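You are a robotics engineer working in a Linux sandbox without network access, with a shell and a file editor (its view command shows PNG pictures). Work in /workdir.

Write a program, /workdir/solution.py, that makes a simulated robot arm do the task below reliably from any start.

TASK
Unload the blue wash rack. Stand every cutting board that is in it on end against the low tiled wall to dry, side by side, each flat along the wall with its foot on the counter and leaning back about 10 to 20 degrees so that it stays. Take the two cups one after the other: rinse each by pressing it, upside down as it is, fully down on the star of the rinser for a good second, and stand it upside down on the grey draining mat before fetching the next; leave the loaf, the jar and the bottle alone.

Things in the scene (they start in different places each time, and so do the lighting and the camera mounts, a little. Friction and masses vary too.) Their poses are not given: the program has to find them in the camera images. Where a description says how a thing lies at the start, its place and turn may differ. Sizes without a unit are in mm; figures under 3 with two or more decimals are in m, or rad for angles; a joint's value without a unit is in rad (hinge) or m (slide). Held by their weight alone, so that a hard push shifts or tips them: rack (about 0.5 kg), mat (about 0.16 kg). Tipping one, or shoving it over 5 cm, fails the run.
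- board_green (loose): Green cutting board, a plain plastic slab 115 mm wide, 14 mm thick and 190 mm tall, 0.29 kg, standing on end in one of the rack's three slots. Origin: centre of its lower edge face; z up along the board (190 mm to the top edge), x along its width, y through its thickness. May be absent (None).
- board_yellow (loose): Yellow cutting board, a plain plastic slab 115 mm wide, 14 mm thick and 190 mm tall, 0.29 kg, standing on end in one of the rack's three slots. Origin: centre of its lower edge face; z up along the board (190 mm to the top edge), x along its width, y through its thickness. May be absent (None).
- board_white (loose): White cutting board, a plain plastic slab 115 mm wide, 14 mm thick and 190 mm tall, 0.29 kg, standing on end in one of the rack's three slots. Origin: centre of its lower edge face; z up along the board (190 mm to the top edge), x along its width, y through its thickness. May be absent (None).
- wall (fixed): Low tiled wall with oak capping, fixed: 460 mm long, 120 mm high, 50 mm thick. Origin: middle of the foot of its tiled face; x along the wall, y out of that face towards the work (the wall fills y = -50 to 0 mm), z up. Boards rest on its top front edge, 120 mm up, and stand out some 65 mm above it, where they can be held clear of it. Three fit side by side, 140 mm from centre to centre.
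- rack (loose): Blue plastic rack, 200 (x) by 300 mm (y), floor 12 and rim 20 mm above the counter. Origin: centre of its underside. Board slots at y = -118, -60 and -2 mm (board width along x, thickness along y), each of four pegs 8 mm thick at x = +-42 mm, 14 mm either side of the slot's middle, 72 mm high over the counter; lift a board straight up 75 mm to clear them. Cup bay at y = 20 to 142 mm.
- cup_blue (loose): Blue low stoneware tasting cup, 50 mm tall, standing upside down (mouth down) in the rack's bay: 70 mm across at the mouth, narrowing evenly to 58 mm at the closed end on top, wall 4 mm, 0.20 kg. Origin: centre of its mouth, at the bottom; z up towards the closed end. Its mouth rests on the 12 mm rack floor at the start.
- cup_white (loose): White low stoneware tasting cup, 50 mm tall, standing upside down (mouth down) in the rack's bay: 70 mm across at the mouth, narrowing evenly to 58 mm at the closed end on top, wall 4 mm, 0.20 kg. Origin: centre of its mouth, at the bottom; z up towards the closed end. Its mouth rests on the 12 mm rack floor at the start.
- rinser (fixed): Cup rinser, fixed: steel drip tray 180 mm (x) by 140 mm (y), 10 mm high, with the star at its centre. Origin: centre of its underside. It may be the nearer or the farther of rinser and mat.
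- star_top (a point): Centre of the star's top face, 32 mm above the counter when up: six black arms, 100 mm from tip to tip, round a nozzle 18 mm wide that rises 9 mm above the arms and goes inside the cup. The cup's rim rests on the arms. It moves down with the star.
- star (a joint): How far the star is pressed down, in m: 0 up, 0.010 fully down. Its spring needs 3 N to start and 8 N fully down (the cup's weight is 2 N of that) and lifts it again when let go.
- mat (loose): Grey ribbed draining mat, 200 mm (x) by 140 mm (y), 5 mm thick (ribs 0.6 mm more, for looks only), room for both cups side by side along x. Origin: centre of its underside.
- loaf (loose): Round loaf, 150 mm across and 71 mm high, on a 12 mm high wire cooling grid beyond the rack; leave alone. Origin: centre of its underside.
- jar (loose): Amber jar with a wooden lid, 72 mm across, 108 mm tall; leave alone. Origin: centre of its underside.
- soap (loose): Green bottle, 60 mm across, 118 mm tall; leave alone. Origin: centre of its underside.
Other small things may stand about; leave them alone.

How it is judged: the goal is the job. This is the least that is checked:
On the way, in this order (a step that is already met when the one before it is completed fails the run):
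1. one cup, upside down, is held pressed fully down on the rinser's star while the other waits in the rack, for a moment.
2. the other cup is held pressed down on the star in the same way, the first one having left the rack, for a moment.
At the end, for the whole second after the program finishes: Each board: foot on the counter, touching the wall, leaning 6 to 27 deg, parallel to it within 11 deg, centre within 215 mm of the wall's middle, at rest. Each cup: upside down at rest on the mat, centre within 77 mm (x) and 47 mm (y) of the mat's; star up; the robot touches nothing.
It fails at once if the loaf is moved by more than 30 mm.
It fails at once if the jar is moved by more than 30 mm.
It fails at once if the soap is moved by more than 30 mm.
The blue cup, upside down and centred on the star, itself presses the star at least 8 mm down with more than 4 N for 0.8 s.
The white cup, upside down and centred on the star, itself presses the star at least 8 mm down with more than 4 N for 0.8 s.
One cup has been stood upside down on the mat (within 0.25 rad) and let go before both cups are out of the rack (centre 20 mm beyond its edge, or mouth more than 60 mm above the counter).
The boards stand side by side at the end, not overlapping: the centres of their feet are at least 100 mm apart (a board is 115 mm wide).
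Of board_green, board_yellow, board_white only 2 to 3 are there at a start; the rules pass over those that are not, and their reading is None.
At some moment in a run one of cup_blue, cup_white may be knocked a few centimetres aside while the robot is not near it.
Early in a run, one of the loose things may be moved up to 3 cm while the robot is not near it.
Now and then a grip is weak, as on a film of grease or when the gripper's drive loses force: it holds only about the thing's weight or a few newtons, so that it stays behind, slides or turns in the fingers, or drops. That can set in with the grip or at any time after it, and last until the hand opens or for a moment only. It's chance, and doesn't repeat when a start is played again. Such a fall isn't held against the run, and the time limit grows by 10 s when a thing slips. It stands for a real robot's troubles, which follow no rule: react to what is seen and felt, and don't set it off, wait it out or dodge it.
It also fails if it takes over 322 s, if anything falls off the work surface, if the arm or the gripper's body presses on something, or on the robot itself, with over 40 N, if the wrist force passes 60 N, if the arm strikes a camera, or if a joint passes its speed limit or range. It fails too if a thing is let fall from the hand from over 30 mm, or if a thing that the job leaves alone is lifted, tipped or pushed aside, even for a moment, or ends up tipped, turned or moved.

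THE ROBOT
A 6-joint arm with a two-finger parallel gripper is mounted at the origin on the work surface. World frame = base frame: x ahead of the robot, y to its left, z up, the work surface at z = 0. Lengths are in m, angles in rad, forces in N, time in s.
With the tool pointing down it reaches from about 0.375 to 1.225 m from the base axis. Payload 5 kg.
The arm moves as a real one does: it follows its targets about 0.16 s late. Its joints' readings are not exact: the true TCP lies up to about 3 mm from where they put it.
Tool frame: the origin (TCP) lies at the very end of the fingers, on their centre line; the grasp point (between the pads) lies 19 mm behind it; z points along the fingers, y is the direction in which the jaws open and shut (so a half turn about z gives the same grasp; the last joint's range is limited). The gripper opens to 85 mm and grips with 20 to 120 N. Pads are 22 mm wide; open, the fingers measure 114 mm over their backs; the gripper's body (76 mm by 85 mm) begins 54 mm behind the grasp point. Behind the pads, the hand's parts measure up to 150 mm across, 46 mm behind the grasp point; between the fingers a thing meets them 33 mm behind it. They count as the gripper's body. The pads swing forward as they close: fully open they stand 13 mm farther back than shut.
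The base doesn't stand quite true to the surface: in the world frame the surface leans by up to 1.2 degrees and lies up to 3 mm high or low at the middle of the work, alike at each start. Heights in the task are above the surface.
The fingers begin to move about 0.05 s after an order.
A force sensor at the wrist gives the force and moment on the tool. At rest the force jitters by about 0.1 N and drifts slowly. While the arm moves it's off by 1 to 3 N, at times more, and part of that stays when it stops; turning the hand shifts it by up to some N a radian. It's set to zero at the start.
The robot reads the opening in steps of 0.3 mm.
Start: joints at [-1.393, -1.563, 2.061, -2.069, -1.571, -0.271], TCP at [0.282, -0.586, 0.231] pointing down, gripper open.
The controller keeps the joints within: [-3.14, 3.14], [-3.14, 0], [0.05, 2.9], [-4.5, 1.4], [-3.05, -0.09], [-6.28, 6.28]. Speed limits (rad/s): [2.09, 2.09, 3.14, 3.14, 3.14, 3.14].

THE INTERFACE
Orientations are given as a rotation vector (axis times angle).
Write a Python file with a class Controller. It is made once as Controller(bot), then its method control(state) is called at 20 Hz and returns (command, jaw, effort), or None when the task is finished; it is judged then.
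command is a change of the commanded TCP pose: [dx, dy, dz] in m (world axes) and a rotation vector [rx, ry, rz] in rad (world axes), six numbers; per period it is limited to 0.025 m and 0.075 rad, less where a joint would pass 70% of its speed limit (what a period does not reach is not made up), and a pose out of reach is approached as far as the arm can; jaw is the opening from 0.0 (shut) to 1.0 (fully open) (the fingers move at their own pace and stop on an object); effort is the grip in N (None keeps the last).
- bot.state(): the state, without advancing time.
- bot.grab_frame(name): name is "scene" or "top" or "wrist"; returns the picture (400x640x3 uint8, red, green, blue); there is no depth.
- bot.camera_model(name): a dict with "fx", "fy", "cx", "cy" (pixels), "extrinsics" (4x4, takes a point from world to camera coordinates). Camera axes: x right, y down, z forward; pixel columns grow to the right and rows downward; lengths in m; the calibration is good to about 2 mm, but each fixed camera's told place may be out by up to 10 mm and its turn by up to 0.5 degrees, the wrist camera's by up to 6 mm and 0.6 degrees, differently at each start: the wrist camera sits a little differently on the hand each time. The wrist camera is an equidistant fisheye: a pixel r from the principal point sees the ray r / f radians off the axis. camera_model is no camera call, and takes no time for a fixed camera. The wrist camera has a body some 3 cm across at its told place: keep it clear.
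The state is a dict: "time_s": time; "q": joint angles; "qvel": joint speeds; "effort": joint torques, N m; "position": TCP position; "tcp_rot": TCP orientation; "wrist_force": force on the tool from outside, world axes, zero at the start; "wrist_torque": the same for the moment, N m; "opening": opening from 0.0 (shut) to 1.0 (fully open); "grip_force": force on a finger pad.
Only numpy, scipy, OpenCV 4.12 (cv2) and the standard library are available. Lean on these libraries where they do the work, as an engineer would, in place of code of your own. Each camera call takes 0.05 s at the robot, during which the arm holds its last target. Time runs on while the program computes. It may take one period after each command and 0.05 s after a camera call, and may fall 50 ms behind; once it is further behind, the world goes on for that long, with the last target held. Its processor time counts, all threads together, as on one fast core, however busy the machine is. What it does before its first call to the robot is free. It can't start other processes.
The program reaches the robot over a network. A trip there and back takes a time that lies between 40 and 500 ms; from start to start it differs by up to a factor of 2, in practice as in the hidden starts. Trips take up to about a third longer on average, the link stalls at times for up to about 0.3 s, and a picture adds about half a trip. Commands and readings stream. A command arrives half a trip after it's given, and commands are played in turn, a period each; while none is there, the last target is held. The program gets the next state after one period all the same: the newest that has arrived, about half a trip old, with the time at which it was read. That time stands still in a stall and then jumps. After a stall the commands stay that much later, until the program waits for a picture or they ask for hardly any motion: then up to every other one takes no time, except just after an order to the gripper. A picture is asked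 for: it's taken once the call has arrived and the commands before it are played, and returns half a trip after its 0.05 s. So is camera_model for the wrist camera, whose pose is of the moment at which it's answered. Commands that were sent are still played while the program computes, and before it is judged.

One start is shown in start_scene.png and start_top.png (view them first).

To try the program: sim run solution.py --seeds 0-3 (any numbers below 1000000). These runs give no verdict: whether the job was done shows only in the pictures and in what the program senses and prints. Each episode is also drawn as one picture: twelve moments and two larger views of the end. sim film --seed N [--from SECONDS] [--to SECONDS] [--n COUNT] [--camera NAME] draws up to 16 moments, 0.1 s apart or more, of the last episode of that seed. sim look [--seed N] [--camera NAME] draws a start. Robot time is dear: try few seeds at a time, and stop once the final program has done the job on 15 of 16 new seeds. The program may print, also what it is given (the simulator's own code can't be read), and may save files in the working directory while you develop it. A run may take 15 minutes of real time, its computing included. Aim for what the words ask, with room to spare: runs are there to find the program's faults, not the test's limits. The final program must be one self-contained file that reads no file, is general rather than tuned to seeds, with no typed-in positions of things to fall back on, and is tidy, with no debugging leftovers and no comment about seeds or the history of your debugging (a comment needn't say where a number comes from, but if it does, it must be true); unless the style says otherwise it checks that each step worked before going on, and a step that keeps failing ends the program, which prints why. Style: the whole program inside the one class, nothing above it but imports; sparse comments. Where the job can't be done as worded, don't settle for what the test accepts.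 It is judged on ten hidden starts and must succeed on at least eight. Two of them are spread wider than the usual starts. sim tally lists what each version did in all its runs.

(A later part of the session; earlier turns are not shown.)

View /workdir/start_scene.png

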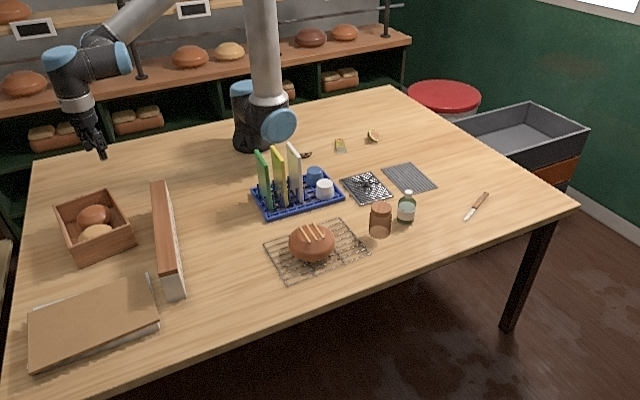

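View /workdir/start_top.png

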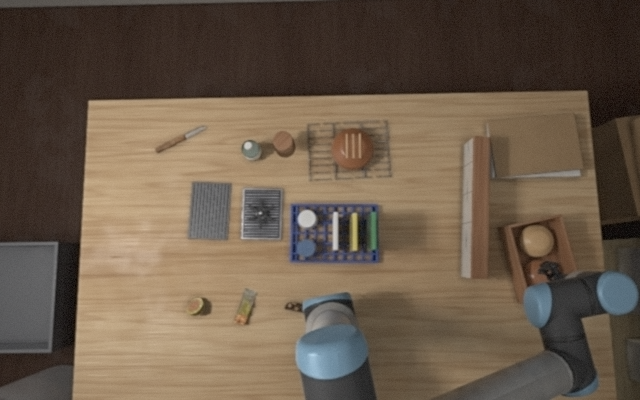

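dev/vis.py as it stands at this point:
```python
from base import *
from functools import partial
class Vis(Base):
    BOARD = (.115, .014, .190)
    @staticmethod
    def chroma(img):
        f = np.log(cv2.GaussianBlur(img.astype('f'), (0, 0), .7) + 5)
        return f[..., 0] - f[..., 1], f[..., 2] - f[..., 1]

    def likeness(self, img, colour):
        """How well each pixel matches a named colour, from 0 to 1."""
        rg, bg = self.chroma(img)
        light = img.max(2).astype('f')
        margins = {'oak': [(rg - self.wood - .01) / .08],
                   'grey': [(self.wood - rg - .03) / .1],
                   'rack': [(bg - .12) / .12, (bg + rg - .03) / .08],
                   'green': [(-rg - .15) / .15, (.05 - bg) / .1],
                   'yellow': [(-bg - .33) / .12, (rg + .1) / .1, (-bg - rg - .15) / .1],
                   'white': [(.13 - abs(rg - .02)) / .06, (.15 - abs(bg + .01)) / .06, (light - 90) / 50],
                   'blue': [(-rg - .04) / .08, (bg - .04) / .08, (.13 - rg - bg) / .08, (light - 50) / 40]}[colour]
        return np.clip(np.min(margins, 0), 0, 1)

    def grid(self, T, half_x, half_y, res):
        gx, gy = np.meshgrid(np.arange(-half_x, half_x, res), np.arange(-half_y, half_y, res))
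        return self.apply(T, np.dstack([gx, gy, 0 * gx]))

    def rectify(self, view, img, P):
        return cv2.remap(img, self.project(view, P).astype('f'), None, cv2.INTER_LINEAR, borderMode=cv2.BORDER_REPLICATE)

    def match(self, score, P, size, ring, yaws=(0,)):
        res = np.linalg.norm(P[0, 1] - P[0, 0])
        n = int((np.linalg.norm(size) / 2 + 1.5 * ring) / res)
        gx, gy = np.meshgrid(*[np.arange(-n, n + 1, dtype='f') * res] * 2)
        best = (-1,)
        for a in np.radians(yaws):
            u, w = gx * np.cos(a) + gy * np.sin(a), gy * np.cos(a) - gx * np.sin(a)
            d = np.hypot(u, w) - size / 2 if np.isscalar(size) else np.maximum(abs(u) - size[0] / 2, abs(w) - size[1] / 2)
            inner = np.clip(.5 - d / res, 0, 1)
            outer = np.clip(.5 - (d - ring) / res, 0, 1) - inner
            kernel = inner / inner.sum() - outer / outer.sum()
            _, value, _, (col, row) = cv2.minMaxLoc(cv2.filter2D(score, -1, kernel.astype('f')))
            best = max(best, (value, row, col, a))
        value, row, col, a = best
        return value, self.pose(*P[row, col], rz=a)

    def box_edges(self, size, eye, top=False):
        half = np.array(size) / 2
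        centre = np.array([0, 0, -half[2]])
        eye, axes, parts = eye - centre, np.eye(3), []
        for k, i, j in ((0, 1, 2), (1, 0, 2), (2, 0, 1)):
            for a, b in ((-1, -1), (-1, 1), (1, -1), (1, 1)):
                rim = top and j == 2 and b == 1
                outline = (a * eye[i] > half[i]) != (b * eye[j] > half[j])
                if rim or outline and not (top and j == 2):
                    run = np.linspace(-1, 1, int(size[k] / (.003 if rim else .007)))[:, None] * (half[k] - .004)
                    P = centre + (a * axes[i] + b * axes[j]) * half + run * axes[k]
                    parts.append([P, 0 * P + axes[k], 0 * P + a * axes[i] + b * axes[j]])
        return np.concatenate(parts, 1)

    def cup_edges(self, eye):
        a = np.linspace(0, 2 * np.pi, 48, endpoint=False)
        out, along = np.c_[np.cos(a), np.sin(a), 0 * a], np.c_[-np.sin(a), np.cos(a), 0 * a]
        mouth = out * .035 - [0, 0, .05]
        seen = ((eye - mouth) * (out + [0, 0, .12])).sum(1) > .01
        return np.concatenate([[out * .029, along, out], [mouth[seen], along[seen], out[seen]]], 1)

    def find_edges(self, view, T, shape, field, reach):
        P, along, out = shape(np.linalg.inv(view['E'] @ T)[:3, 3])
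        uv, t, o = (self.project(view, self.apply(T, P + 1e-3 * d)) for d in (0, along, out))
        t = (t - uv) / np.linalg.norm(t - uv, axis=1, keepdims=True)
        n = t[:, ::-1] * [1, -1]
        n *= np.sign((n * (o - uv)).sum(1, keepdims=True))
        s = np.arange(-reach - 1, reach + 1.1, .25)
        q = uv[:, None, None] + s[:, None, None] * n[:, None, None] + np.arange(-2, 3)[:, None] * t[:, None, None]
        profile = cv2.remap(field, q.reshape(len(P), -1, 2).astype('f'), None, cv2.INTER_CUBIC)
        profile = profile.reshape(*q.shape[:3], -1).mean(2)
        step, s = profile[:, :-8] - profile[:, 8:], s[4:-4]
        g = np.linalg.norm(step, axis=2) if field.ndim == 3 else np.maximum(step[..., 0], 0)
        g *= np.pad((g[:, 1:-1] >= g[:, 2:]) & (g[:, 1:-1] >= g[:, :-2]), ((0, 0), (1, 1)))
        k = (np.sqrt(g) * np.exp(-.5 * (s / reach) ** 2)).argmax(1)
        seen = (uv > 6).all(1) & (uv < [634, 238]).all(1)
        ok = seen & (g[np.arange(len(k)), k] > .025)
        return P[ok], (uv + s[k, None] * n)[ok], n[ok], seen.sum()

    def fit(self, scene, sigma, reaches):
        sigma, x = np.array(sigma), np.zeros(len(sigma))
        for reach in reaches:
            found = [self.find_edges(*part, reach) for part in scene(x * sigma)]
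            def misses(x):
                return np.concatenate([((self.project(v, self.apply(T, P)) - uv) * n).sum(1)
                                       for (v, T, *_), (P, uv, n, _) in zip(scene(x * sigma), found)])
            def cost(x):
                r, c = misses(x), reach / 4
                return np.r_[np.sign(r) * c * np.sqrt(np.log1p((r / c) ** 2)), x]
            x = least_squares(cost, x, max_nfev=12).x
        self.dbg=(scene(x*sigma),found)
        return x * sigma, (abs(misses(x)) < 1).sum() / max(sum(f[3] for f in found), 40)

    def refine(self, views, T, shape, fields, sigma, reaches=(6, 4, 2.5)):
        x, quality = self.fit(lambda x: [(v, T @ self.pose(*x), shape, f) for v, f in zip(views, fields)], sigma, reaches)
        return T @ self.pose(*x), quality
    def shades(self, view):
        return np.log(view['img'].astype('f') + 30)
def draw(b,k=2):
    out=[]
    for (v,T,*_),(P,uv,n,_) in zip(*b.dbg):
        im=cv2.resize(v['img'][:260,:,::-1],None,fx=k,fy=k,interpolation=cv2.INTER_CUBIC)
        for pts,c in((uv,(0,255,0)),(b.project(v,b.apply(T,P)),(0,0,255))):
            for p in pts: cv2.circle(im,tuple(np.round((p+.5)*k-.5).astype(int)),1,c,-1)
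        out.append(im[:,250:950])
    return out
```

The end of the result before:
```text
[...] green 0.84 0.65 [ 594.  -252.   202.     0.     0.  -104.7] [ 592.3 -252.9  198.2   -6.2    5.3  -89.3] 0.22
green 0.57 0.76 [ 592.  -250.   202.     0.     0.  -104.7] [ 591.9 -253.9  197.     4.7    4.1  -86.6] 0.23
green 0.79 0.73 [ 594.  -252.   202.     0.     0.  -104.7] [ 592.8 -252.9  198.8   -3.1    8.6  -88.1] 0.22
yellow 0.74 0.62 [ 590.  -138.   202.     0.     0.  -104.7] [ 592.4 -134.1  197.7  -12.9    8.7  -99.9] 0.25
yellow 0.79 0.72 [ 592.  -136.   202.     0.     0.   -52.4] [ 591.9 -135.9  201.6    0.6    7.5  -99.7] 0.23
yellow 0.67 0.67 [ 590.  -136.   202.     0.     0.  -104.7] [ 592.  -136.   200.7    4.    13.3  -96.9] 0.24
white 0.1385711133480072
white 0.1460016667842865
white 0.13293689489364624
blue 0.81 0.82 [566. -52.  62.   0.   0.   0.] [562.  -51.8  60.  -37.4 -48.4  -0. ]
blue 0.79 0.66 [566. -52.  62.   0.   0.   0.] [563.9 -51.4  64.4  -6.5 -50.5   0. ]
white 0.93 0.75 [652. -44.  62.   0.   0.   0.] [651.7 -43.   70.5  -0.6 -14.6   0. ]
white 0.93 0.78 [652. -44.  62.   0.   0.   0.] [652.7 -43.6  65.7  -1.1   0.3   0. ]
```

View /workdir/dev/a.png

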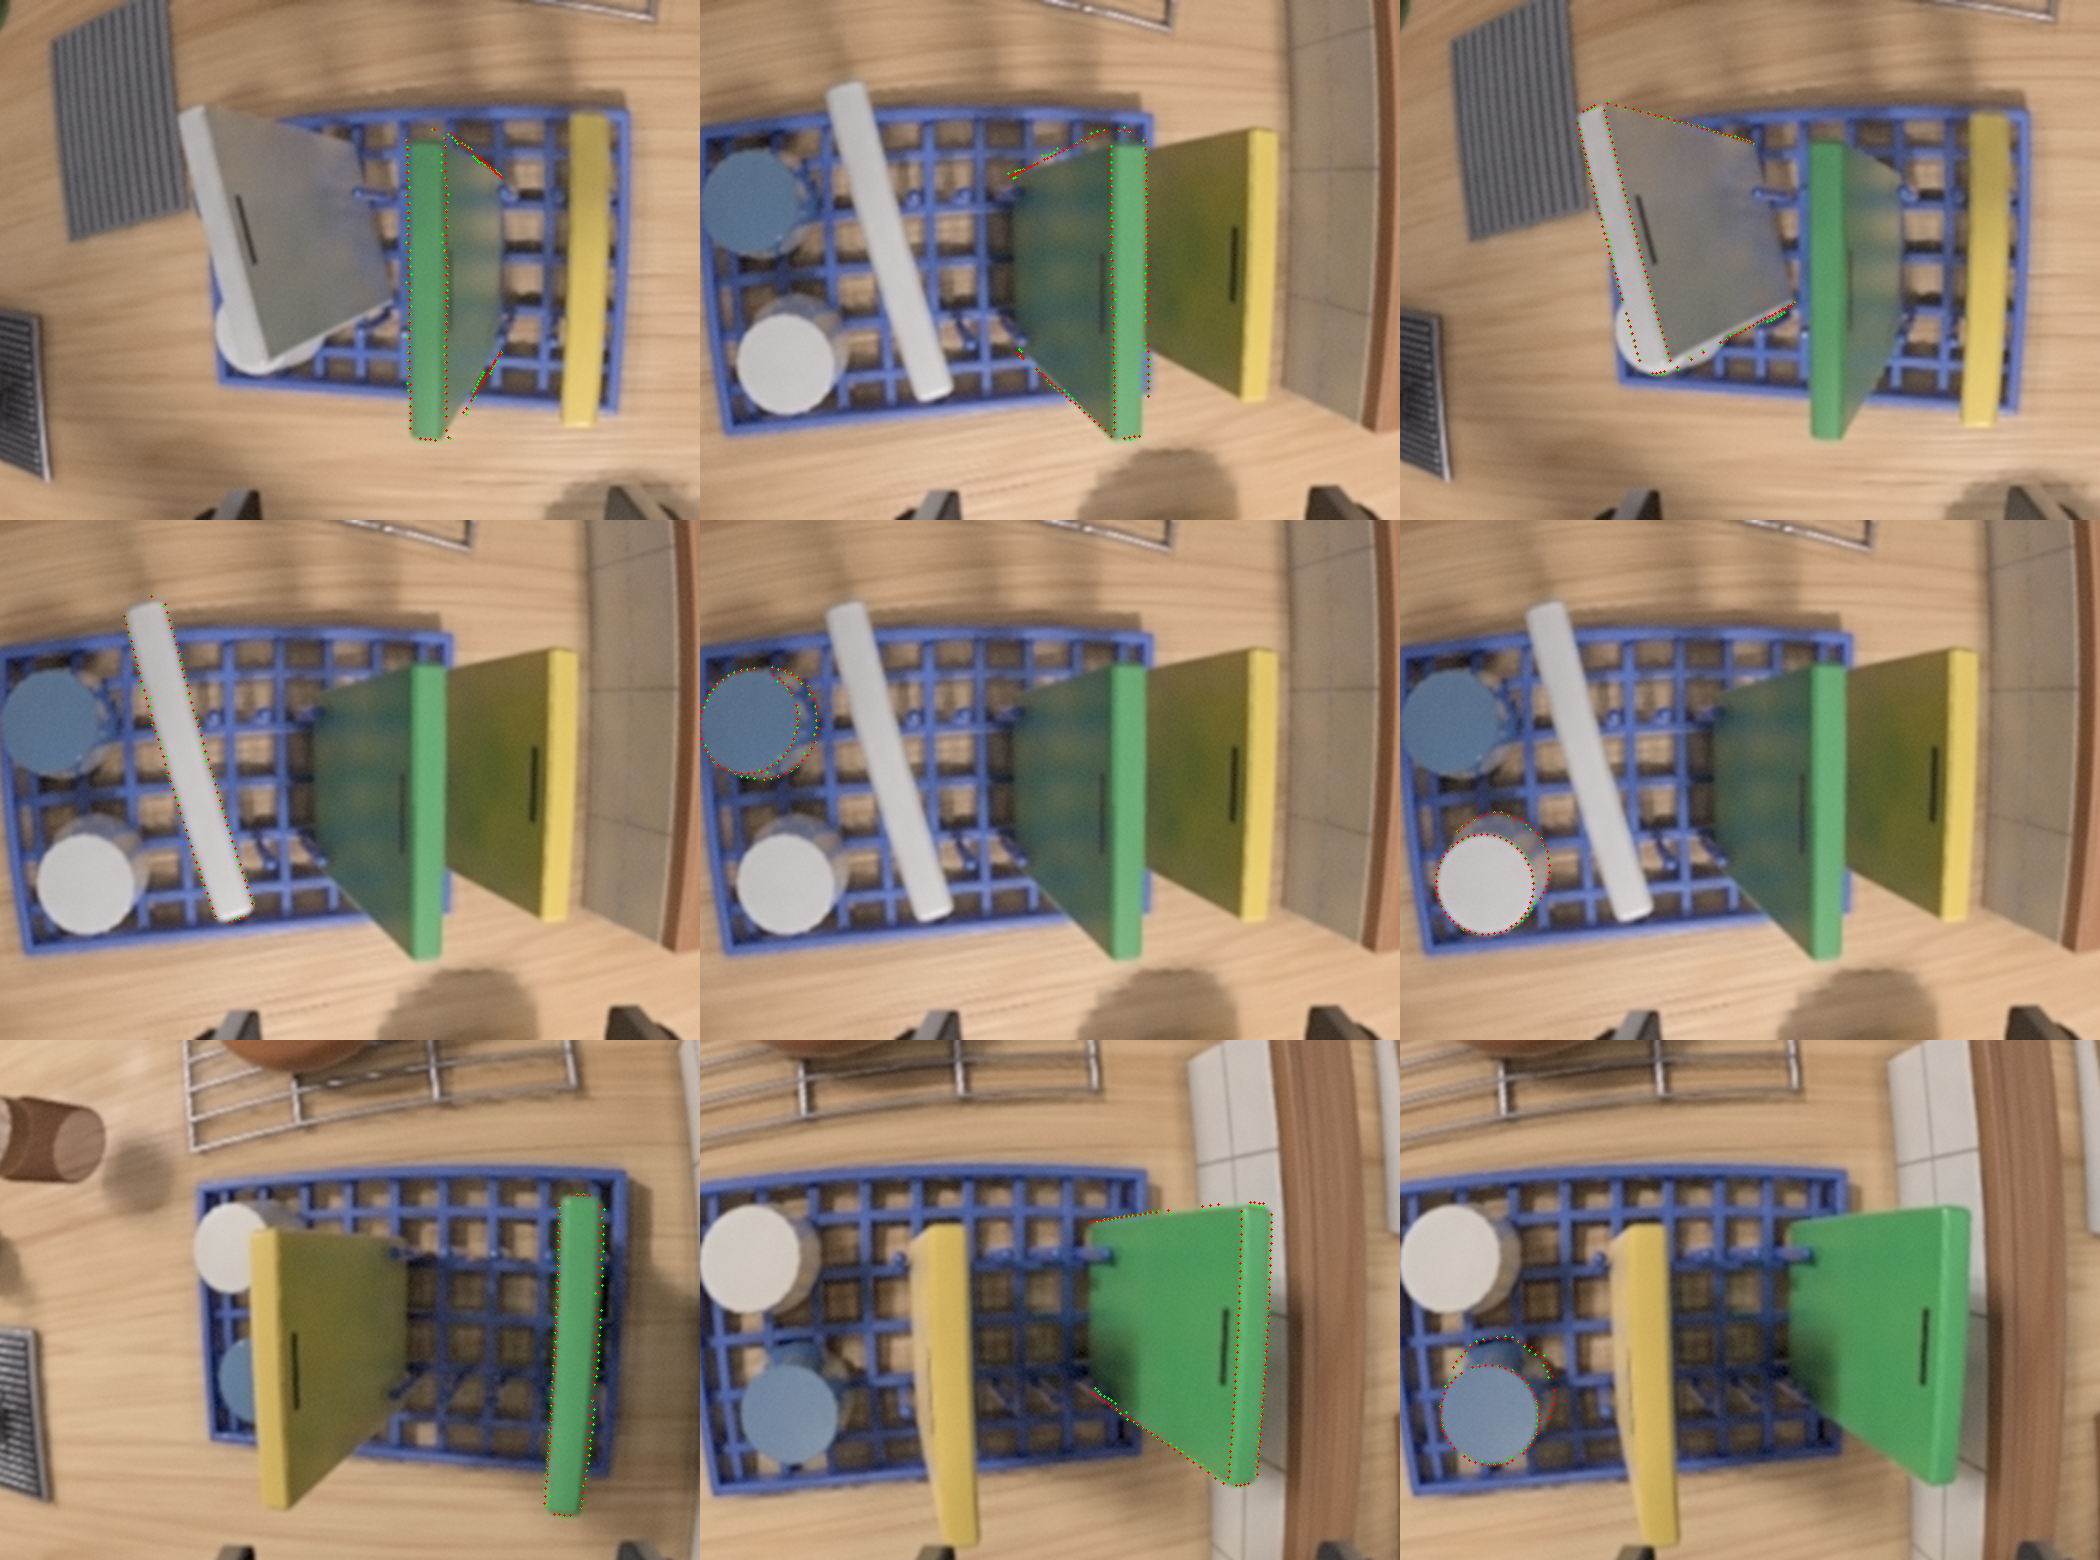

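```bash
cd /workdir; cat > dev/p1.py <<'E'
from functools import partial

import cv2
import numpy as np
from scipy.optimize import least_squares
from scipy.spatial.transform import Rotation


class Controller:
    """Unloads the wash rack. The job is a generator that yields one command per period.

    Poses are 4x4 matrices in the counter's frame; a thing's pose is the centre of its top face.
    """

    DT = 0.05
    TRIES = 4
    BOARD = (0.115, 0.014, 0.190)
    CAPPING = (0.460, 0.050, 0.014)
    RACK = (0.200, 0.300, 0.020)
    TRAY = (0.180, 0.140, 0.010)
    MAT = (0.200, 0.140, 0.005)
    WALL_TOP, RACK_FLOOR, STAR_TOP, CUP_HEIGHT = 0.120, 0.012, 0.032, 0.050
    BOARD_BITE, CUP_BITE = 0.040, 0.035  # how far the TCP reaches below a thing's top

    def __init__(self, bot):
        cv2.setNumThreads(1)
        self.bot = bot
        self.jaw, self.effort = 1.0, 40.0
        self.counter = np.eye(4)
        self.held = None
        self.steps = self.job()

    def control(self, state):
        self.state = state
        try:
            step = next(self.steps)
        except StopIteration:
            return None
        except RuntimeError as reason:
            print('Stopped:', reason)
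            return None
        return (step.reshape(2, 3) @ self.counter[:3, :3].T).ravel(), self.jaw, self.effort

    def job(self):
        self.target = self.tcp()
        yield from self.survey()
        yield from self.unload_boards()
        yield from self.unload_cups()
        print('Done: the boards lean on the wall and the rinsed cups stand on the mat.')

    # Survey

    def survey(self):
        top = self.fixed_view('top')
        self.mount = np.linalg.inv(self.bot.camera_model('wrist')['extrinsics'] @ self.target)
        self.find_layout(top)
        yield from self.rise(0.29)
        walls, trays = [], []
        for yaw, tilt in ((-1.4, (0, -0.25)), (-1.4, (0, 0.2)), (0, (-0.25, 0))):
            walls.append((yield from self.look(self.wall @ self.pose(rz=yaw), 0.19, *tilt)))
        for yaw, tilt in ((0, (0.3, 0)), (1.4, (0.2, 0)), (0, (-0.3, -0.2)), (-1.4, (0, 0))):
            trays.append((yield from self.look(self.pose(*self.tray[:3, 3], rz=yaw), 0.27, *tilt)))
        self.calibrate(walls, trays)

    def find_layout(self, top):
        """Rough poses from the overhead camera."""
        def plane(z):
            return self.grid(self.pose(0.65, 0, z), 0.45, 0.9, 0.005)

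        def seen(colour, z):
            return self.rectify(top, self.likeness(top['img'], colour), plane(z))

        def find(name, score, size, z):
            value, T = self.match(score, plane(z), size[:2], 0.02, np.arange(-90, 90, 3))
            self.require(value > 0.25, f'the {name} is not to be seen')
            return T

        low = plane(0.01)
        self.wood = np.median(self.rectify(top, self.chroma(top['img'])[0], low))
        self.wall = find('wall', seen('oak', self.WALL_TOP), self.CAPPING, self.WALL_TOP)
        solid = cv2.morphologyEx(seen('rack', 0.02), cv2.MORPH_CLOSE, np.ones((19, 19)))
        self.rack = find('rack', solid, self.RACK, 0.02)
        boards = (seen('green', 0.2) + seen('yellow', 0.2)) * self.within(self.rack, self.RACK, low, 0.01)
        if (self.local(self.rack, low)[..., 1] * boards).sum() > 0:
            self.rack = self.rack @ self.pose(rz=np.pi)
        if self.local(self.wall, self.rack[:3, 3])[1] < 0:
            self.wall = self.wall @ self.pose(rz=np.pi)

        known = self.within(self.rack, self.RACK, low, 0.01)
        light = self.rectify(top, top['img'][..., 1].astype('f'), low)
        plates = []
        for _ in range(2):
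            T = find('rinser or the mat', seen('grey', 0.01) * ~known, (0.19, 0.14), 0.01)
            known |= self.within(T, self.MAT, low, 0.015)
            middle, whole = (light[self.within(T, size, low)] for size in ((0.06, 0.06), (0.16, 0.12)))
            plates.append((np.percentile(middle, 25) / np.percentile(whole, 75), T))
        (_, self.tray), (_, self.mat) = sorted(plates, key=lambda plate: plate[0])  # the star is dark

        other = np.maximum(seen('oak', 0.06), seen('grey', 0.06)) > 0.9
        other &= ~cv2.dilate(known.astype('uint8'), np.ones((7, 7))).astype(bool)
        self.clutter = low[cv2.morphologyEx(other.astype('uint8'), cv2.MORPH_OPEN, np.ones((7, 7))) > 0]

    def calibrate(self, walls, trays):
        """Fit the wrist camera's mount, the counter, the wall and the rinser to all views at once."""
        _, wall = self.search(walls[:2], 'oak', self.wall, (0.3, 0.1), self.CAPPING[:2], np.arange(-4, 4.1, 0.5))
        _, tray = self.search(trays, 'grey', self.tray, (0.14, 0.12), self.TRAY[:2], np.arange(-6, 7))
        redness = [self.chroma(view['img'])[0] for view in walls + trays]

        def poses(x):
            return (self.mount @ self.pose(*x[:6]), self.pose(0.55, 0, *x[6:9]) @ self.pose(-0.55),
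                    wall @ self.pose(x[9], x[10], rz=x[11]), tray @ self.pose(x[12], x[13], rz=x[14]))

        def scene(x):
            mount, counter, W, R = poses(x)
            things = ([(W @ np.diag([*1 + x[15:18], 1]), self.CAPPING, 1)] * len(walls)
                      + [(R @ np.diag([*1 + x[18:20], 1, 1]), self.TRAY, -1)] * len(trays))
            return [(dict(view, E=np.linalg.inv(view['tcp'] @ mount) @ counter), T, partial(self.box_edges, size), field)
                    for view, field, (T, size, _) in zip(walls + trays, fields, things)]

        fields = redness[:len(walls)] + [-r for r in redness[len(walls):]]
        sigma = [0.003] * 3 + [0.004] * 3 + [0.003, 0.015, 0.015] + [0.02, 0.02, 0.1] * 2 + [0.01, 0.1, 0.3, 0.02, 0.02]
        x, quality = self.fit(scene, sigma, (10, 6, 4, 2.5))
        self.require(quality > 0.5, 'the wrist pictures of the wall and the rinser do not agree')
        self.mount, self.counter, capping, self.tray = poses(x)
        self.wall = capping @ self.pose(0, self.CAPPING[1] / 2, -self.WALL_TOP)  # from here on: foot of the tiled face
        self.target = np.linalg.inv(self.counter) @ self.target

    # Boards

    def unload_boards(self):
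        waiting = yield from self.boards_in_rack()
        self.require(waiting, 'no board is to be seen in the rack')
        places = (np.arange(len(waiting)) - (len(waiting) - 1) / 2) * 0.135
        room = 0.14 - places[-1]
        places += np.clip(self.local(self.wall, self.rack[:3, 3])[0], -room, room)
        for place in places:
            colour = min(waiting, key=lambda c: self.local(self.wall, waiting[c][:3, 3])[1])
            board = waiting.pop(colour)
            yield from self.take_board(board, waiting.values())
            yield from self.lean_board(place)
            found = yield from self.find_boards(self.wall @ self.pose(place, -0.01, 0.186), [colour], 0.26)
            self.note('placed', colour, [self.gap(np.eye(4), np.linalg.inv(self.wall) @ T) * 1e3 for T in found[0].values()])
            waiting = yield from self.boards_in_rack()

    def boards_in_rack(self):
        over = self.level(self.rack @ self.pose(y=-0.06), self.RACK_FLOOR + self.BOARD[2])
        boards, views = yield from self.find_boards(over, ('green', 'yellow', 'white'))
        self.update_rack(views)
        return {colour: T for colour, T in boards.items() if self.within(self.rack, self.RACK, self.foot(T))}

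    def find_boards(self, over, colours, lean=0.0):
        views = yield from self.look_twice(over, 0.09, 0.28)
        boards = {}
        for colour in colours:
            value, T = self.search(views, colour, over, (0.14, 0.14), self.BOARD[:2], np.arange(-36, 37, 3))
            if value > 0.35:
                T, quality = self.refine(views, colour, T @ self.pose(rx=lean), partial(self.box_edges, self.BOARD, top=True),
                                         (0.01, 0.01, 0.004, 0.05, 0.005, 0.1))
                if quality > 0.4:
                    boards[colour] = T
        return boards, views

    def update_rack(self, views):
        P = self.grid(self.rack, 0.18, 0.23, 0.002)
        blue = np.max([self.rectify(v, self.likeness(v['img'], 'rack'), P) for v in views], 0)
        value, T = self.match(cv2.morphologyEx(blue, cv2.MORPH_CLOSE, np.ones((21, 21))), P, self.RACK[:2], 0.01, np.arange(-20, 21))
        if value > 0.4:
            self.rack = T

    def foot(self, board):
        return self.apply(board, (0, 0, -self.BOARD[2]))

    def take_board(self, board, others):
        spacing = min([abs(self.local(board, T[:3, 3])[1]) for T in others], default=1)
        self.jaw = np.clip(spacing - 0.014, 0.026, 0.044) / 0.085
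        grasp = self.hand(board, -self.BOARD_BITE)
        yield from self.travel(self.hand(board, 0.02))
        yield from self.reach(grasp)
        yield from self.grip(0.010, 0.019, 60)
        yield from self.move(self.pose(z=0.095) @ grasp, 0.12)

    def lean_board(self, place):
        corners = self.local(self.wall, self.apply(self.rack, np.linspace((-0.1, -0.15, 0), (0.1, -0.15, 0))))
        room = corners[abs(corners[:, 0] - place) < 0.065, 1].min(initial=1)
        out = np.clip(room - self.BOARD[1] - 0.006, 0.023, 0.032)
        lean = np.arctan2(out - 0.005, self.WALL_TOP)  # stops just short of the wall and settles on it when let go

        def hand(height):
            heel = self.wall @ self.pose(place, out, height, rx=lean)
            return self.hand(heel @ self.pose(0, self.BOARD[1] / 2, self.BOARD[2]), -self.BOARD_BITE)

        self.note('room', room)
        yield from self.move(hand(0.10), 0.2)
        yield from self.move(hand(0.012), 0.1)
        self.require((yield from self.touch(0.022, 4.0)), 'the board did not meet the counter')
        self.note('board touch', self.gap(hand(0), self.target) * 1e3)
        yield from self.release(0.044)
        yield from self.move(self.target @ self.pose(z=-0.06), 0.1)

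    # Cups

    def unload_cups(self):
        placed = {}
        for colour in ('white', 'blue'):
            yield from self.inspect_mat(placed)
            cups = yield from self.find_cups(self.level(self.rack @ self.pose(y=0.08), self.RACK_FLOOR + self.CUP_HEIGHT))
            cup = cups.pop(colour)
            yield from self.take_cup(cup, cups.values())
            yield from self.rinse()
            yield from self.drain(placed)
            placed[colour] = None
        yield from self.inspect_mat(placed)

    def cups_in(self, views, over, colours=('white', 'blue')):
        cups = {}
        for colour in colours:
            value, T = self.search(views, colour, over, (0.15, 0.15), 0.06)
            if value > 0.4:
                T, quality = self.refine(views, colour, T, self.cup_edges, (0.01, 0.01, 0.003, 0.02, 0.02, 0.001))
                if quality > 0.45:
                    cups[colour] = T
        return cups

    def find_cups(self, over):
        views = yield from self.look_twice(over, 0.13, 0.2)
        return self.cups_in(views, over)

    def inspect_mat(self, placed):
        over = self.level(self.mat, self.MAT[2] + self.CUP_HEIGHT)
        views = yield from self.look_twice(over, 0.16, 0.2)
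        value, T = self.search(views, 'grey', self.level(self.mat, self.MAT[2]), (0.17, 0.14), self.MAT[:2], np.arange(-24, 25, 2))
        self.require(value > 0.3, 'the mat is not where it was')
        self.mat = T
        cups = self.cups_in(views, over, placed)
        self.note('on mat', {c: self.local(self.mat, T[:3, 3]) * 1e3 for c, T in cups.items()})
        return cups

    def take_cup(self, cup, others):
        pegs = self.apply(self.rack, [(x, y + side, 0) for x in (-0.042, 0.042) for y in (-0.118, -0.06, -0.002) for side in (-0.014, 0.014)])
        obstacles = [(p, 0.004) for p in pegs] + [(T[:3, 3], 0.035) for T in others]

        def merit(yaw):
            T = self.pose(*cup[:3, 3], rz=yaw)
            gaps = [np.linalg.norm(np.maximum(abs(self.local(T, p)[:2]) - (0.015, 0.06), 0)) - r for p, r in obstacles]
            return min(*gaps, 0.015) - 0.004 * abs(yaw)

        cup = self.pose(*cup[:3, 3], rz=max(np.radians(np.arange(-90, 91, 5)), key=merit))
        self.jaw = 1.0
        yield from self.travel(self.hand(cup, 0.02))
        yield from self.reach(self.hand(cup, -self.CUP_BITE))
        yield from self.grip(0.054, 0.073, 50)

    def cup_hand(self, T, mouth):
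        return self.hand(self.level(T, mouth + self.CUP_HEIGHT), -self.CUP_BITE)

    def carry_cup(self, T):
        path = np.linspace(self.target[:2, 3], T[:2, 3], 30)
        crowded = (np.linalg.norm(self.clutter[:, None, :2] - path, axis=2) < 0.055).any()
        goal = self.cup_hand(T, 0.14 if crowded else 0.085)
        self.note('crowded', crowded)
        yield from self.rise(goal[2, 3], 0.15)
        yield from self.move(goal, 0.25)

    def rinse(self):
        star = self.pose(*self.tray[:3, 3])
        yield from self.carry_cup(star)
        yield from self.move(self.cup_hand(star, self.STAR_TOP + 0.008), 0.1)
        self.require((yield from self.touch(0.028, 12.0)), 'the star did not bottom out')
        self.note('star', self.gap(self.cup_hand(star, 0.022), self.target) * 1e3)
        yield from self.wait(1.8)

    def drain(self, placed):
        spot = self.mat @ self.pose(-0.05 if placed else 0.05)
        yield from self.carry_cup(spot)
        yield from self.move(self.cup_hand(spot, self.MAT[2] + 0.01), 0.1)
        self.require((yield from self.touch(0.022, 4.0)), 'the cup did not meet the mat')
        self.note('mat touch', self.gap(self.cup_hand(spot, 0.005), self.target) * 1e3)
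        yield from self.release(0.085)
        yield from self.rise(0.13, 0.15)

E
cat > dev/p2.py <<'E'
    # Arm and hand

    def tcp(self):
        return np.linalg.inv(self.counter) @ self.pose(*self.state['position'], *self.state['tcp_rot'])

    def width(self):
        return self.state['opening'] * 0.085

    def hand(self, T, height):
        """The tool pointing down T's z axis, the given height above it."""
        return T @ self.pose(z=height, rx=np.pi)

    def step(self, delta):
        self.target = self.pose(*self.target[:3, 3] + delta[:3], *delta[3:]) @ self.pose(*-self.target[:3, 3]) @ self.target
        yield delta

    def wait(self, seconds):
        for _ in range(round(seconds / self.DT)):
            yield from self.step(np.zeros(6))

    def move(self, goal, speed=0.35):
        delta = self.gap(self.target, goal)
        length, angle = np.linalg.norm(delta.reshape(2, 3), axis=1)
        seconds = max(1.5 * length / speed, 1.5 * angle / 1.2, np.sqrt(5 * length), np.sqrt(1.2 * angle))
        u = np.linspace(0, 1, int(seconds / self.DT) + 2)
        for share in np.diff(u * u * (3 - 2 * u)):
            yield from self.step(share * delta)

    def rise(self, z, speed=0.25):
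        if z > self.target[2, 3]:
            yield from self.move(self.pose(z=z - self.target[2, 3]) @ self.target, speed)

    def travel(self, goal):
        yield from self.rise(min(goal[2, 3], 0.24))
        yield from self.move(goal)

    def settle(self):
        for _ in range(50):
            if abs(self.gap(self.target, self.tcp())).max() < 0.001:
                return
            yield from self.wait(self.DT)
        self.note('unsettled', self.gap(self.target, self.tcp()))

    def reach(self, goal):
        yield from self.move(goal, 0.07)
        yield from self.settle()

    def force(self):
        return np.array(self.state['wrist_force'])

    def touch(self, depth, limit):
        yield from self.settle()
        rest = self.force()
        for _ in range(round(depth / 0.0003)):
            yield from self.step(np.array([0, 0, -0.0003, 0, 0, 0]))
            if (self.force() - rest)[2] > limit:
                yield from self.step(np.array([0, 0, self.tcp()[2, 3] - self.target[2, 3], 0, 0, 0]))
                yield from self.wait(0.3)
                return True
        return False

    def grip(self, least, most, effort):
        self.jaw, self.effort = 0.0, effort
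        yield from self.wait(1.3)
        self.note('grip', self.width(), self.state['grip_force'])
        self.require(least < self.width() < most, 'the fingers missed')

    def release(self, width):
        self.held, self.jaw = None, width / 0.085
        yield from self.wait(1.0)

    # Cameras

    def fixed_view(self, name):
        model = self.bot.camera_model(name)
        return dict(img=self.bot.grab_frame(name), E=model['extrinsics'] @ self.counter, model=model, fisheye=False)

    def wrist_view(self):
        yield from self.settle()
        return dict(img=self.bot.grab_frame('wrist'), E=np.linalg.inv(self.target @ self.mount), model=self.lens,
                    fisheye=True, tcp=self.target)

    def look(self, T, distance, roll=0.0, pitch=0.0):
        yield from self.travel(self.hand(T @ self.pose(rx=roll, ry=pitch) @ self.pose(-0.04, -0.01), distance))
        return (yield from self.wrist_view())

    def look_twice(self, T, distance, roll):
        roll *= 1 if self.local(T, self.target[:3, 3])[1] < 0 else -1
        return [(yield from self.look(T, distance, roll)), (yield from self.look(T, distance, -roll))]

    def project(self, view, points):
        p, m = self.apply(view['E'], points), view['model']
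        r = np.hypot(p[..., 0], p[..., 1]) + 1e-12
        scale = np.arctan2(r, p[..., 2]) / r if view['fisheye'] else 1 / p[..., 2]
        return p[..., :2] * scale[..., None] * (m['fx'], m['fy']) + (m['cx'], m['cy'])

    def grid(self, T, half_x, half_y, res):
        x, y = np.meshgrid(np.arange(-half_x, half_x, res), np.arange(-half_y, half_y, res))
        return self.apply(T, np.dstack([x, y, 0 * x]))

    def rectify(self, view, img, grid):
        return cv2.remap(img, self.project(view, grid).astype('f'), None, cv2.INTER_LINEAR)

    # Finding things by colour and shape

    @staticmethod
    def chroma(img):
        f = np.log(cv2.GaussianBlur(img.astype('f'), (0, 0), 0.7) + 5)
        return f[..., 0] - f[..., 1], f[..., 2] - f[..., 1]

    def likeness(self, img, colour):
        """How well each pixel matches a named colour, from 0 to 1."""
        red, blue = self.chroma(img)
        light = img[..., 1].astype('f')
        margins = {
            'oak': lambda: [(red - self.wood - 0.01) / 0.08],
            'grey': lambda: [(self.wood - red - 0.03) / 0.1],
            'rack': lambda: [(blue - 0.1) / 0.12],
            'green': lambda: [(-red - 0.15) / 0.15, (0.05 - blue) / 0.1],
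            'yellow': lambda: [(-blue - 0.33) / 0.12, (red + 0.1) / 0.1, (-blue - red - 0.15) / 0.1],
            'white': lambda: [(0.13 - abs(red - 0.02)) / 0.06, (0.15 - abs(blue + 0.01)) / 0.06, (light - 110) / 60],
            'blue': lambda: [(-red - 0.04) / 0.08, (blue - 0.04) / 0.08, (0.13 - red - blue) / 0.08, (light - 40) / 40],
        }
        return np.clip(np.min(margins[colour](), 0), 0, 1)

    def match(self, score, grid, size, ring, yaws=(0,)):
        """Where a rectangle, or a disc if size is a number, stands out most from the ring around it."""
        axis = grid[0, 1] - grid[0, 0]
        res = np.linalg.norm(axis)
        n = int((np.linalg.norm(size) / 2 + 1.5 * ring) / res)
        x, y = np.meshgrid(*[np.arange(-n, n + 1) * res] * 2)
        results = []
        for yaw in np.radians(yaws):
            u, v = x * np.cos(yaw) + y * np.sin(yaw), y * np.cos(yaw) - x * np.sin(yaw)
            if np.isscalar(size):
                outside = np.hypot(u, v) - size / 2
            else:
                outside = np.maximum(abs(u) - size[0] / 2, abs(v) - size[1] / 2)
            inner = np.clip(0.5 - outside / res, 0, 1)
            outer = np.clip(0.5 - (outside - ring) / res, 0, 1) - inner
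            kernel = (inner / inner.sum() - outer / outer.sum()).astype('f')
            _, value, _, (col, row) = cv2.minMaxLoc(cv2.filter2D(score, -1, kernel, borderType=cv2.BORDER_REPLICATE))
            results.append((value, row, col, yaw))
        value, row, col, yaw = max(results)
        return value, self.pose(*grid[row, col], rz=yaw + np.arctan2(axis[1], axis[0]))

    def search(self, views, colour, around, span, size, yaws=(0,)):
        """Match a face in the plane of `around`, where every view shows its colour."""
        grid = self.grid(around, *span, 0.002)
        score = np.min([self.rectify(view, self.likeness(view['img'], colour), grid) for view in views], 0)
        return self.match(score, grid, size, 0.01, yaws)

    # Fitting outlines

    def refine(self, views, colour, T, shape, sigma):
        fields = [np.dstack([0.4 * np.log(v['img'].astype('f') + 30), self.likeness(v['img'], colour)]) for v in views]
        x, quality = self.fit(lambda x: [(v, T @ self.pose(*x), shape, f) for v, f in zip(views, fields)],
                              sigma, (7, 5, 3, 2))
        return T @ self.pose(*x), quality

    def fit(self, scene, sigma, reaches):
        """Adjust x until the outlines of scene(x) lie on edges; also returns the share that does."""
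        def misses(x):
            return np.concatenate([((self.project(view, self.apply(T, points)) - pixels) * normals).sum(1)
                                   for (view, T, *_), (points, pixels, normals, _) in zip(scene(x * sigma), edges)])

        def cost(x):
            r, soft = misses(x), reach / 4
            return np.r_[np.sign(r) * soft * np.sqrt(np.log1p((r / soft) ** 2)), x]

        x = np.zeros(len(sigma))
        for reach in reaches:
            edges = [self.find_edges(*part, reach) for part in scene(x * sigma)]
            x = least_squares(cost, x, max_nfev=12).x
        return x * sigma, (abs(misses(x)) < 1).sum() / max(sum(edge[3] for edge in edges), 40)

    def find_edges(self, view, T, shape, field, reach):
        """The edge nearest each outline point; a one-channel field must be higher inside the outline."""
        points, along, out = shape(np.linalg.inv(view['E'] @ T)[:3, 3])
        uv, ahead, beyond = (self.project(view, self.apply(T, points + 1e-3 * d)) for d in (0, along, out))
        t = (ahead - uv) / np.linalg.norm(ahead - uv, axis=1, keepdims=True)
        n = t[:, ::-1] * (1, -1)
        n *= np.sign((n * (beyond - uv)).sum(1, keepdims=True))
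        s = np.arange(-reach - 1, reach + 1.1, 0.25)
        q = uv[:, None, None] + s[:, None, None] * n[:, None, None] + np.arange(-2, 3)[:, None] * t[:, None, None]
        profile = cv2.remap(field, q.reshape(len(uv), -1, 2).astype('f'), None, cv2.INTER_CUBIC)
        profile = profile.reshape(*q.shape[:3], -1).mean(2)
        drop, s = profile[:, :-8] - profile[:, 8:], s[4:-4]
        g = np.linalg.norm(drop, axis=2) if field.ndim == 3 else np.maximum(drop[..., 0], 0)
        g *= np.pad((g[:, 1:-1] >= g[:, 2:]) & (g[:, 1:-1] >= g[:, :-2]), ((0, 0), (1, 1)))
        k = (np.sqrt(g) * np.exp(-0.5 * (s / reach) ** 2)).argmax(1)
        seen = (uv > 6).all(1) & (uv < (634, 238)).all(1)  # the fingers fill the rows below
        ok = seen & (g[np.arange(len(k)), k] > 0.025)
        return points[ok], (uv + s[k, None] * n)[ok], n[ok], seen.sum()

    @staticmethod
    def box_edges(size, eye, top=False):
        """Points, tangents and outward directions of a box's outline, with its whole top rim if asked."""
        half, axes, parts = np.array(size) / 2, np.eye(3), []
        centre = -half * axes[2]
        eye = eye - centre
        for k, i, j in ((0, 1, 2), (1, 0, 2), (2, 0, 1)):
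            for a, b in ((-1, -1), (-1, 1), (1, -1), (1, 1)):
                outline = (a * eye[i] > half[i]) != (b * eye[j] > half[j])
                if b == 1 if top and j == 2 else outline:
                    count = int(size[k] / (0.003 if top and j == 2 else 0.007))
                    run = np.linspace(-1, 1, count)[:, None] * (half[k] - 0.004) * axes[k]
                    out = a * axes[i] + b * axes[j]
                    parts.append(np.broadcast_arrays(centre + out * half + run, axes[k], out))
        return np.concatenate(parts, 1)

    def cup_edges(self, eye):
        a = np.linspace(0, 2 * np.pi, 48, endpoint=False)
        out, along = np.c_[np.cos(a), np.sin(a), 0 * a], np.c_[-np.sin(a), np.cos(a), 0 * a]
        mouth = out * 0.035 - (0, 0, self.CUP_HEIGHT)
        seen = ((eye - mouth) * (out + (0, 0, 0.12))).sum(1) > 0.01
        return np.concatenate([[out * 0.029, along, out], [mouth[seen], along[seen], out[seen]]], 1)

    # Geometry

    @staticmethod
    def pose(x=0.0, y=0.0, z=0.0, rx=0.0, ry=0.0, rz=0.0):
        T = np.eye(4)
        T[:3, :3] = cv2.Rodrigues(np.array([rx, ry, rz], float))[0]
        T[:3, 3] = x, y, z
        return T

    def level(self, T, z):
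        return self.pose(T[0, 3], T[1, 3], z, rz=np.arctan2(T[1, 0], T[0, 0]))

    @staticmethod
    def apply(T, points):
        return np.asarray(points) @ T[:3, :3].T + T[:3, 3]

    @staticmethod
    def local(T, points):
        return (points - T[:3, 3]) @ T[:3, :3]

    def within(self, T, size, points, margin=0.0):
        return (abs(self.local(T, points)[..., :2]) < np.array(size[:2]) / 2 + margin).all(-1)

    @staticmethod
    def gap(A, B):
        return np.r_[B[:3, 3] - A[:3, 3], Rotation.from_matrix(B[:3, :3] @ A[:3, :3].T).as_rotvec()]

    @staticmethod
    def require(condition, reason):
        if not condition:
            raise RuntimeError(reason)
E
sed -i "s/        self.mount = np.linalg.inv(self.bot.camera_model('wrist')\['extrinsics'\] @ self.target)/        self.lens = self.bot.camera_model('wrist')\n        self.mount = np.linalg.inv(self.lens['extrinsics'] @ self.target)/" dev/p1.py
cat > dev/log.py <<'E'

import pickle, traceback
np.set_printoptions(precision=1, suppress=True, linewidth=200)
Core = Controller
class Controller(Core):
    def __init__(s, bot):
        super().__init__(bot); s.L=[]; s.V=[]; s.N=[]; s.id=None
    def note(s,*a):
        print('%.1f'%s.state['time_s'],*[round(float(x),4) if isinstance(x,float) else x for x in a])
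    def fixed_view(s,n):
        v=super().fixed_view(n); s.V.append(dict(v,t=s.state['time_s']))
        if s.id is None: s.id='%06d'%(abs(v['E'][0,3])*1e8%1e6); print('id',s.id)
        return v
    def wrist_view(s):
        v=yield from super().wrist_view(); s.V.append(dict(v,t=s.state['time_s'])); return v
    def calibrate(s,*a):
        m=s.mount; super().calibrate(*a); s.note('cal',s.gap(np.eye(4),np.linalg.inv(m)@s.mount)*1e3,s.gap(np.eye(4),s.counter@s.pose(.55))[2:5]*1e3,s.q)
    def fit(s,*a):
        x,s.q=super().fit(*a); return x,s.q
    def search(s,views,colour,*a,**k):
        v,T=super().search(views,colour,*a,**k); s.N.append((s.state['time_s'],'search',colour,v,T)); return v,T
    def refine(s,views,colour,*a,**k):
        T,q=super().refine(views,colour,*a,**k); s.N.append((s.state['time_s'],'refine',colour,q,T)); return T,q
    def control(s,st):
        try: r=super().control(st)
        except Exception: traceback.print_exc(); print(traceback.format_exc()); r=None
        s.L.append(np.r_[st['time_s'],s.tcp()[:3,3],s.target[:3,3],st['wrist_force'],st['wrist_torque'],st['opening']*85,st['grip_force'],s.jaw*85])
        if r is None or len(s.L)%400==0:
            pickle.dump(dict(L=np.array(s.L),V=s.V,N=s.N,A={k:v for k,v in s.__dict__.items() if isinstance(v,(np.ndarray,np.floating))}),open('/workdir/dev/r_%s.pkl'%s.id,'wb'))
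        return r
E
cat > dev/mk.sh <<'E'
cd /workdir; cat dev/p1.py dev/p2.py dev/log.py > dev/run.py; cat dev/p1.py dev/p2.py | grep -v 'self.note(' > solution.py
E
sh dev/mk.sh; python3 - <<'E'
import sys;sys.path.insert(0,'/workdir')
from solution import *
import pickle,glob
np.set_printoptions(precision=2,suppress=True,linewidth=200)
for f in sorted(glob.glob('dev/p_*')):
    d=pickle.load(open(f,'rb'));c=Controller(None);im,m=d['top']
    c.find_layout(dict(img=im,E=m['extrinsics'],model=m,fisheye=False))
    print(*[c.gap(np.eye(4),T)[[0,1,5]] for T in (c.wall,c.rack,c.mat,c.tray)],len(c.clutter))
E
time sim run dev/run.py --seeds 3-4; python3 -c "import matplotlib"
```

```text
[ 0.55 -0.36 -0.1 ] [ 0.59 -0.09  0.05] [0.65 0.23 0.1 ] [0.53 0.43 0.1 ] 8545
[ 0.53 -0.45 -0.05] [ 0.48 -0.1  -0.1 ] [0.46 0.33 0.05] [0.44 0.54 0.21] 3757
[ 0.48 -0.35  0.05] [ 0.52 -0.    0.  ] [0.55 0.48 0.  ] [0.48 0.25 0.05] 4212
[ 0.6  -0.26 -0.1 ] [ 0.5   0.05 -0.1 ] [0.63 0.3  0.05] [ 0.42  0.5  -0.21] 9774
[ 0.54 -0.38  0.  ] [ 0.6  -0.14 -0.1 ] [0.41 0.51 0.05] [ 0.54  0.3  -0.16] 2475
[ 0.44 -0.4  -0.05] [ 0.48 -0.06 -0.1 ] [ 0.51  0.21 -0.05] [0.48 0.53 0.05] 3409
[ 0.46 -0.36  0.  ] [ 0.58 -0.1  -0.05] [ 0.53  0.39 -0.05] [0.64 0.18 0.31] 2240
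[ 0.48 -0.43  0.05] [ 0.61 -0.1  -0.05] [0.43 0.15 0.05] [ 0.52  0.38 -0.37] 9248
[ 0.55 -0.31 -0.05] [0.49 0.07 0.05] [ 0.55  0.33 -0.1 ] [0.44 0.52 0.42] 4312
[ 0.57 -0.32  0.05] [0.51 0.04 0.1 ] [0.5  0.29 0.1 ] [0.43 0.5  0.47] 2627
[ 0.47 -0.29 -0.05] [ 0.49 -0.01  0.05] [ 0.45  0.47 -0.05] [ 0.61  0.26 -0.26] 3176
[ 0.57 -0.37 -0.1 ] [ 0.58 -0.05 -0.1 ] [ 0.4   0.48 -0.05] [0.61 0.22 0.21] 12274
seed 3: stopped at 131.37 s: the force at the wrist passed 60 N (131.37 s, 2.38 s of it while the program computed)
  peaks (forces smoothed over 0.04 s; joint_speed as a share of its limit): {'wrist_N': 60.04, 'joint_speed': 0.47}
  printed:
    id 921193
    20.6 cal [ 0.9  0.3 -1.3 -0.4  0.6  2. ] [  2.6   4.7 -13.6] 0.8523
    30.8 grip 0.0133 62.3596
    32.0 room 0.0572
    38.1 board touch [-0.   0.  -4.3  0.  -0.  -0. ]
    43.9 placed green [array([ -8.3,  -9.7, 180.6, 232.9,  -1.4,   7.8])]
    52.2 grip 0.0133 59.4196
    53.4 room 0.0489
    60.6 board touch [ 0.  -0.  -5.9  0.  -0.  -0. ]
    66.3 placed yellow [array([128.9,  -9.2, 181.6, 258.5,   1.7,  16.7])]
    76.6 on mat {}
    86.3 grip 0.061 51.2118
    86.3 crowded False
    94.1 star [ 0.   0.   2.5 -0.   0.  -0. ]
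    95.9 crowded False
    101.2 mat touch [-0.   0.   4.1 -0.  -0.  -0. ]
    107.0 on mat {'white': array([49.7, -1. , 51.7])}
    116.8 grip 0.0616 50.7015
    116.8 crowded False
    123.2 star [ 0.   0.  11.2  0.   0.   0. ]
    125.0 crowded False
    130.7 unsettled [ 0.  0.  0.  0. -0. -0.]
seed 4: ran (160.95 s, 3.21 s of it while the program computed)
  peaks (forces smoothed over 0.04 s; joint_speed as a share of its limit): {'wrist_N': 46.7, 'joint_speed': 0.48}
  printed:
    id 639519
    21.1 cal [ 0.8  1.8 -2.   0.2 -0.6  1.1] [  2.    9.  -13.7] 0.9511
    31.0 grip 0.0133 57.5348
    32.2 room 0.1264
    39.0 board touch [ 0.   0.  -5.4  0.  -0.  -0. ]
    44.7 placed yellow [array([-141.3,  -11. ,  182.4,  229.2,    2.5,   -1.4])]
    53.0 grip 0.0133 59.2456
    54.2 room 0.1244
    61.1 board touch [ 0.  -0.  -2.9  0.  -0.  -0. ]
    66.7 placed green [array([ -4.2, -10.5, 177.9, 262.8,  -0.6,   2.2])]
    75.2 grip 0.0133 59.4656
    76.4 room 1.0
    83.5 board touch [-0.   0.   0.9  0.  -0.  -0. ]
    89.2 placed white [array([128.8,  -9.6, 184.3, 248.3,   2.5,   0.6])]
    97.7 on mat {}
    105.5 grip 0.0613 50.5922
    105.5 crowded False
    113.5 star [ 0.  -0.   1.2 -0.   0.  -0. ]
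    115.2 crowded False
    121.5 mat touch [-0.   0.   2.3 -0.   0.  -0. ]
    127.5 on mat {'white': array([48. , -0.2, 50.7])}
    135.6 grip 0.0627 51.0149
    135.6 crowded False
    144.5 star [ 0.   0.  -4.9 -0.   0.  -0. ]
    146.3 crowded False
    153.5 mat touch [ 0.   0.  -4.5 -0.   0.  -0. ]
    159.1 on mat {'white': array([48. , -0.2, 50.7]), 'blue': array([-50.1,   0.3,  46.1])}
    Done: the boards lean on the wall and the rinsed cups stand on the mat.
seed 3 drawn, picture: /workdir/pics/film_16_3.png
seed 4 drawn, picture: /workdir/pics/film_16_4.png
2 run

real	6m1.107s
user	0m0.044s
sys	0m0.005s
Traceback (most recent call last):
  File "<string>", line 1, in <module>
    import matplotlib
ModuleNotFoundError: No module named 'matplotlib'
```

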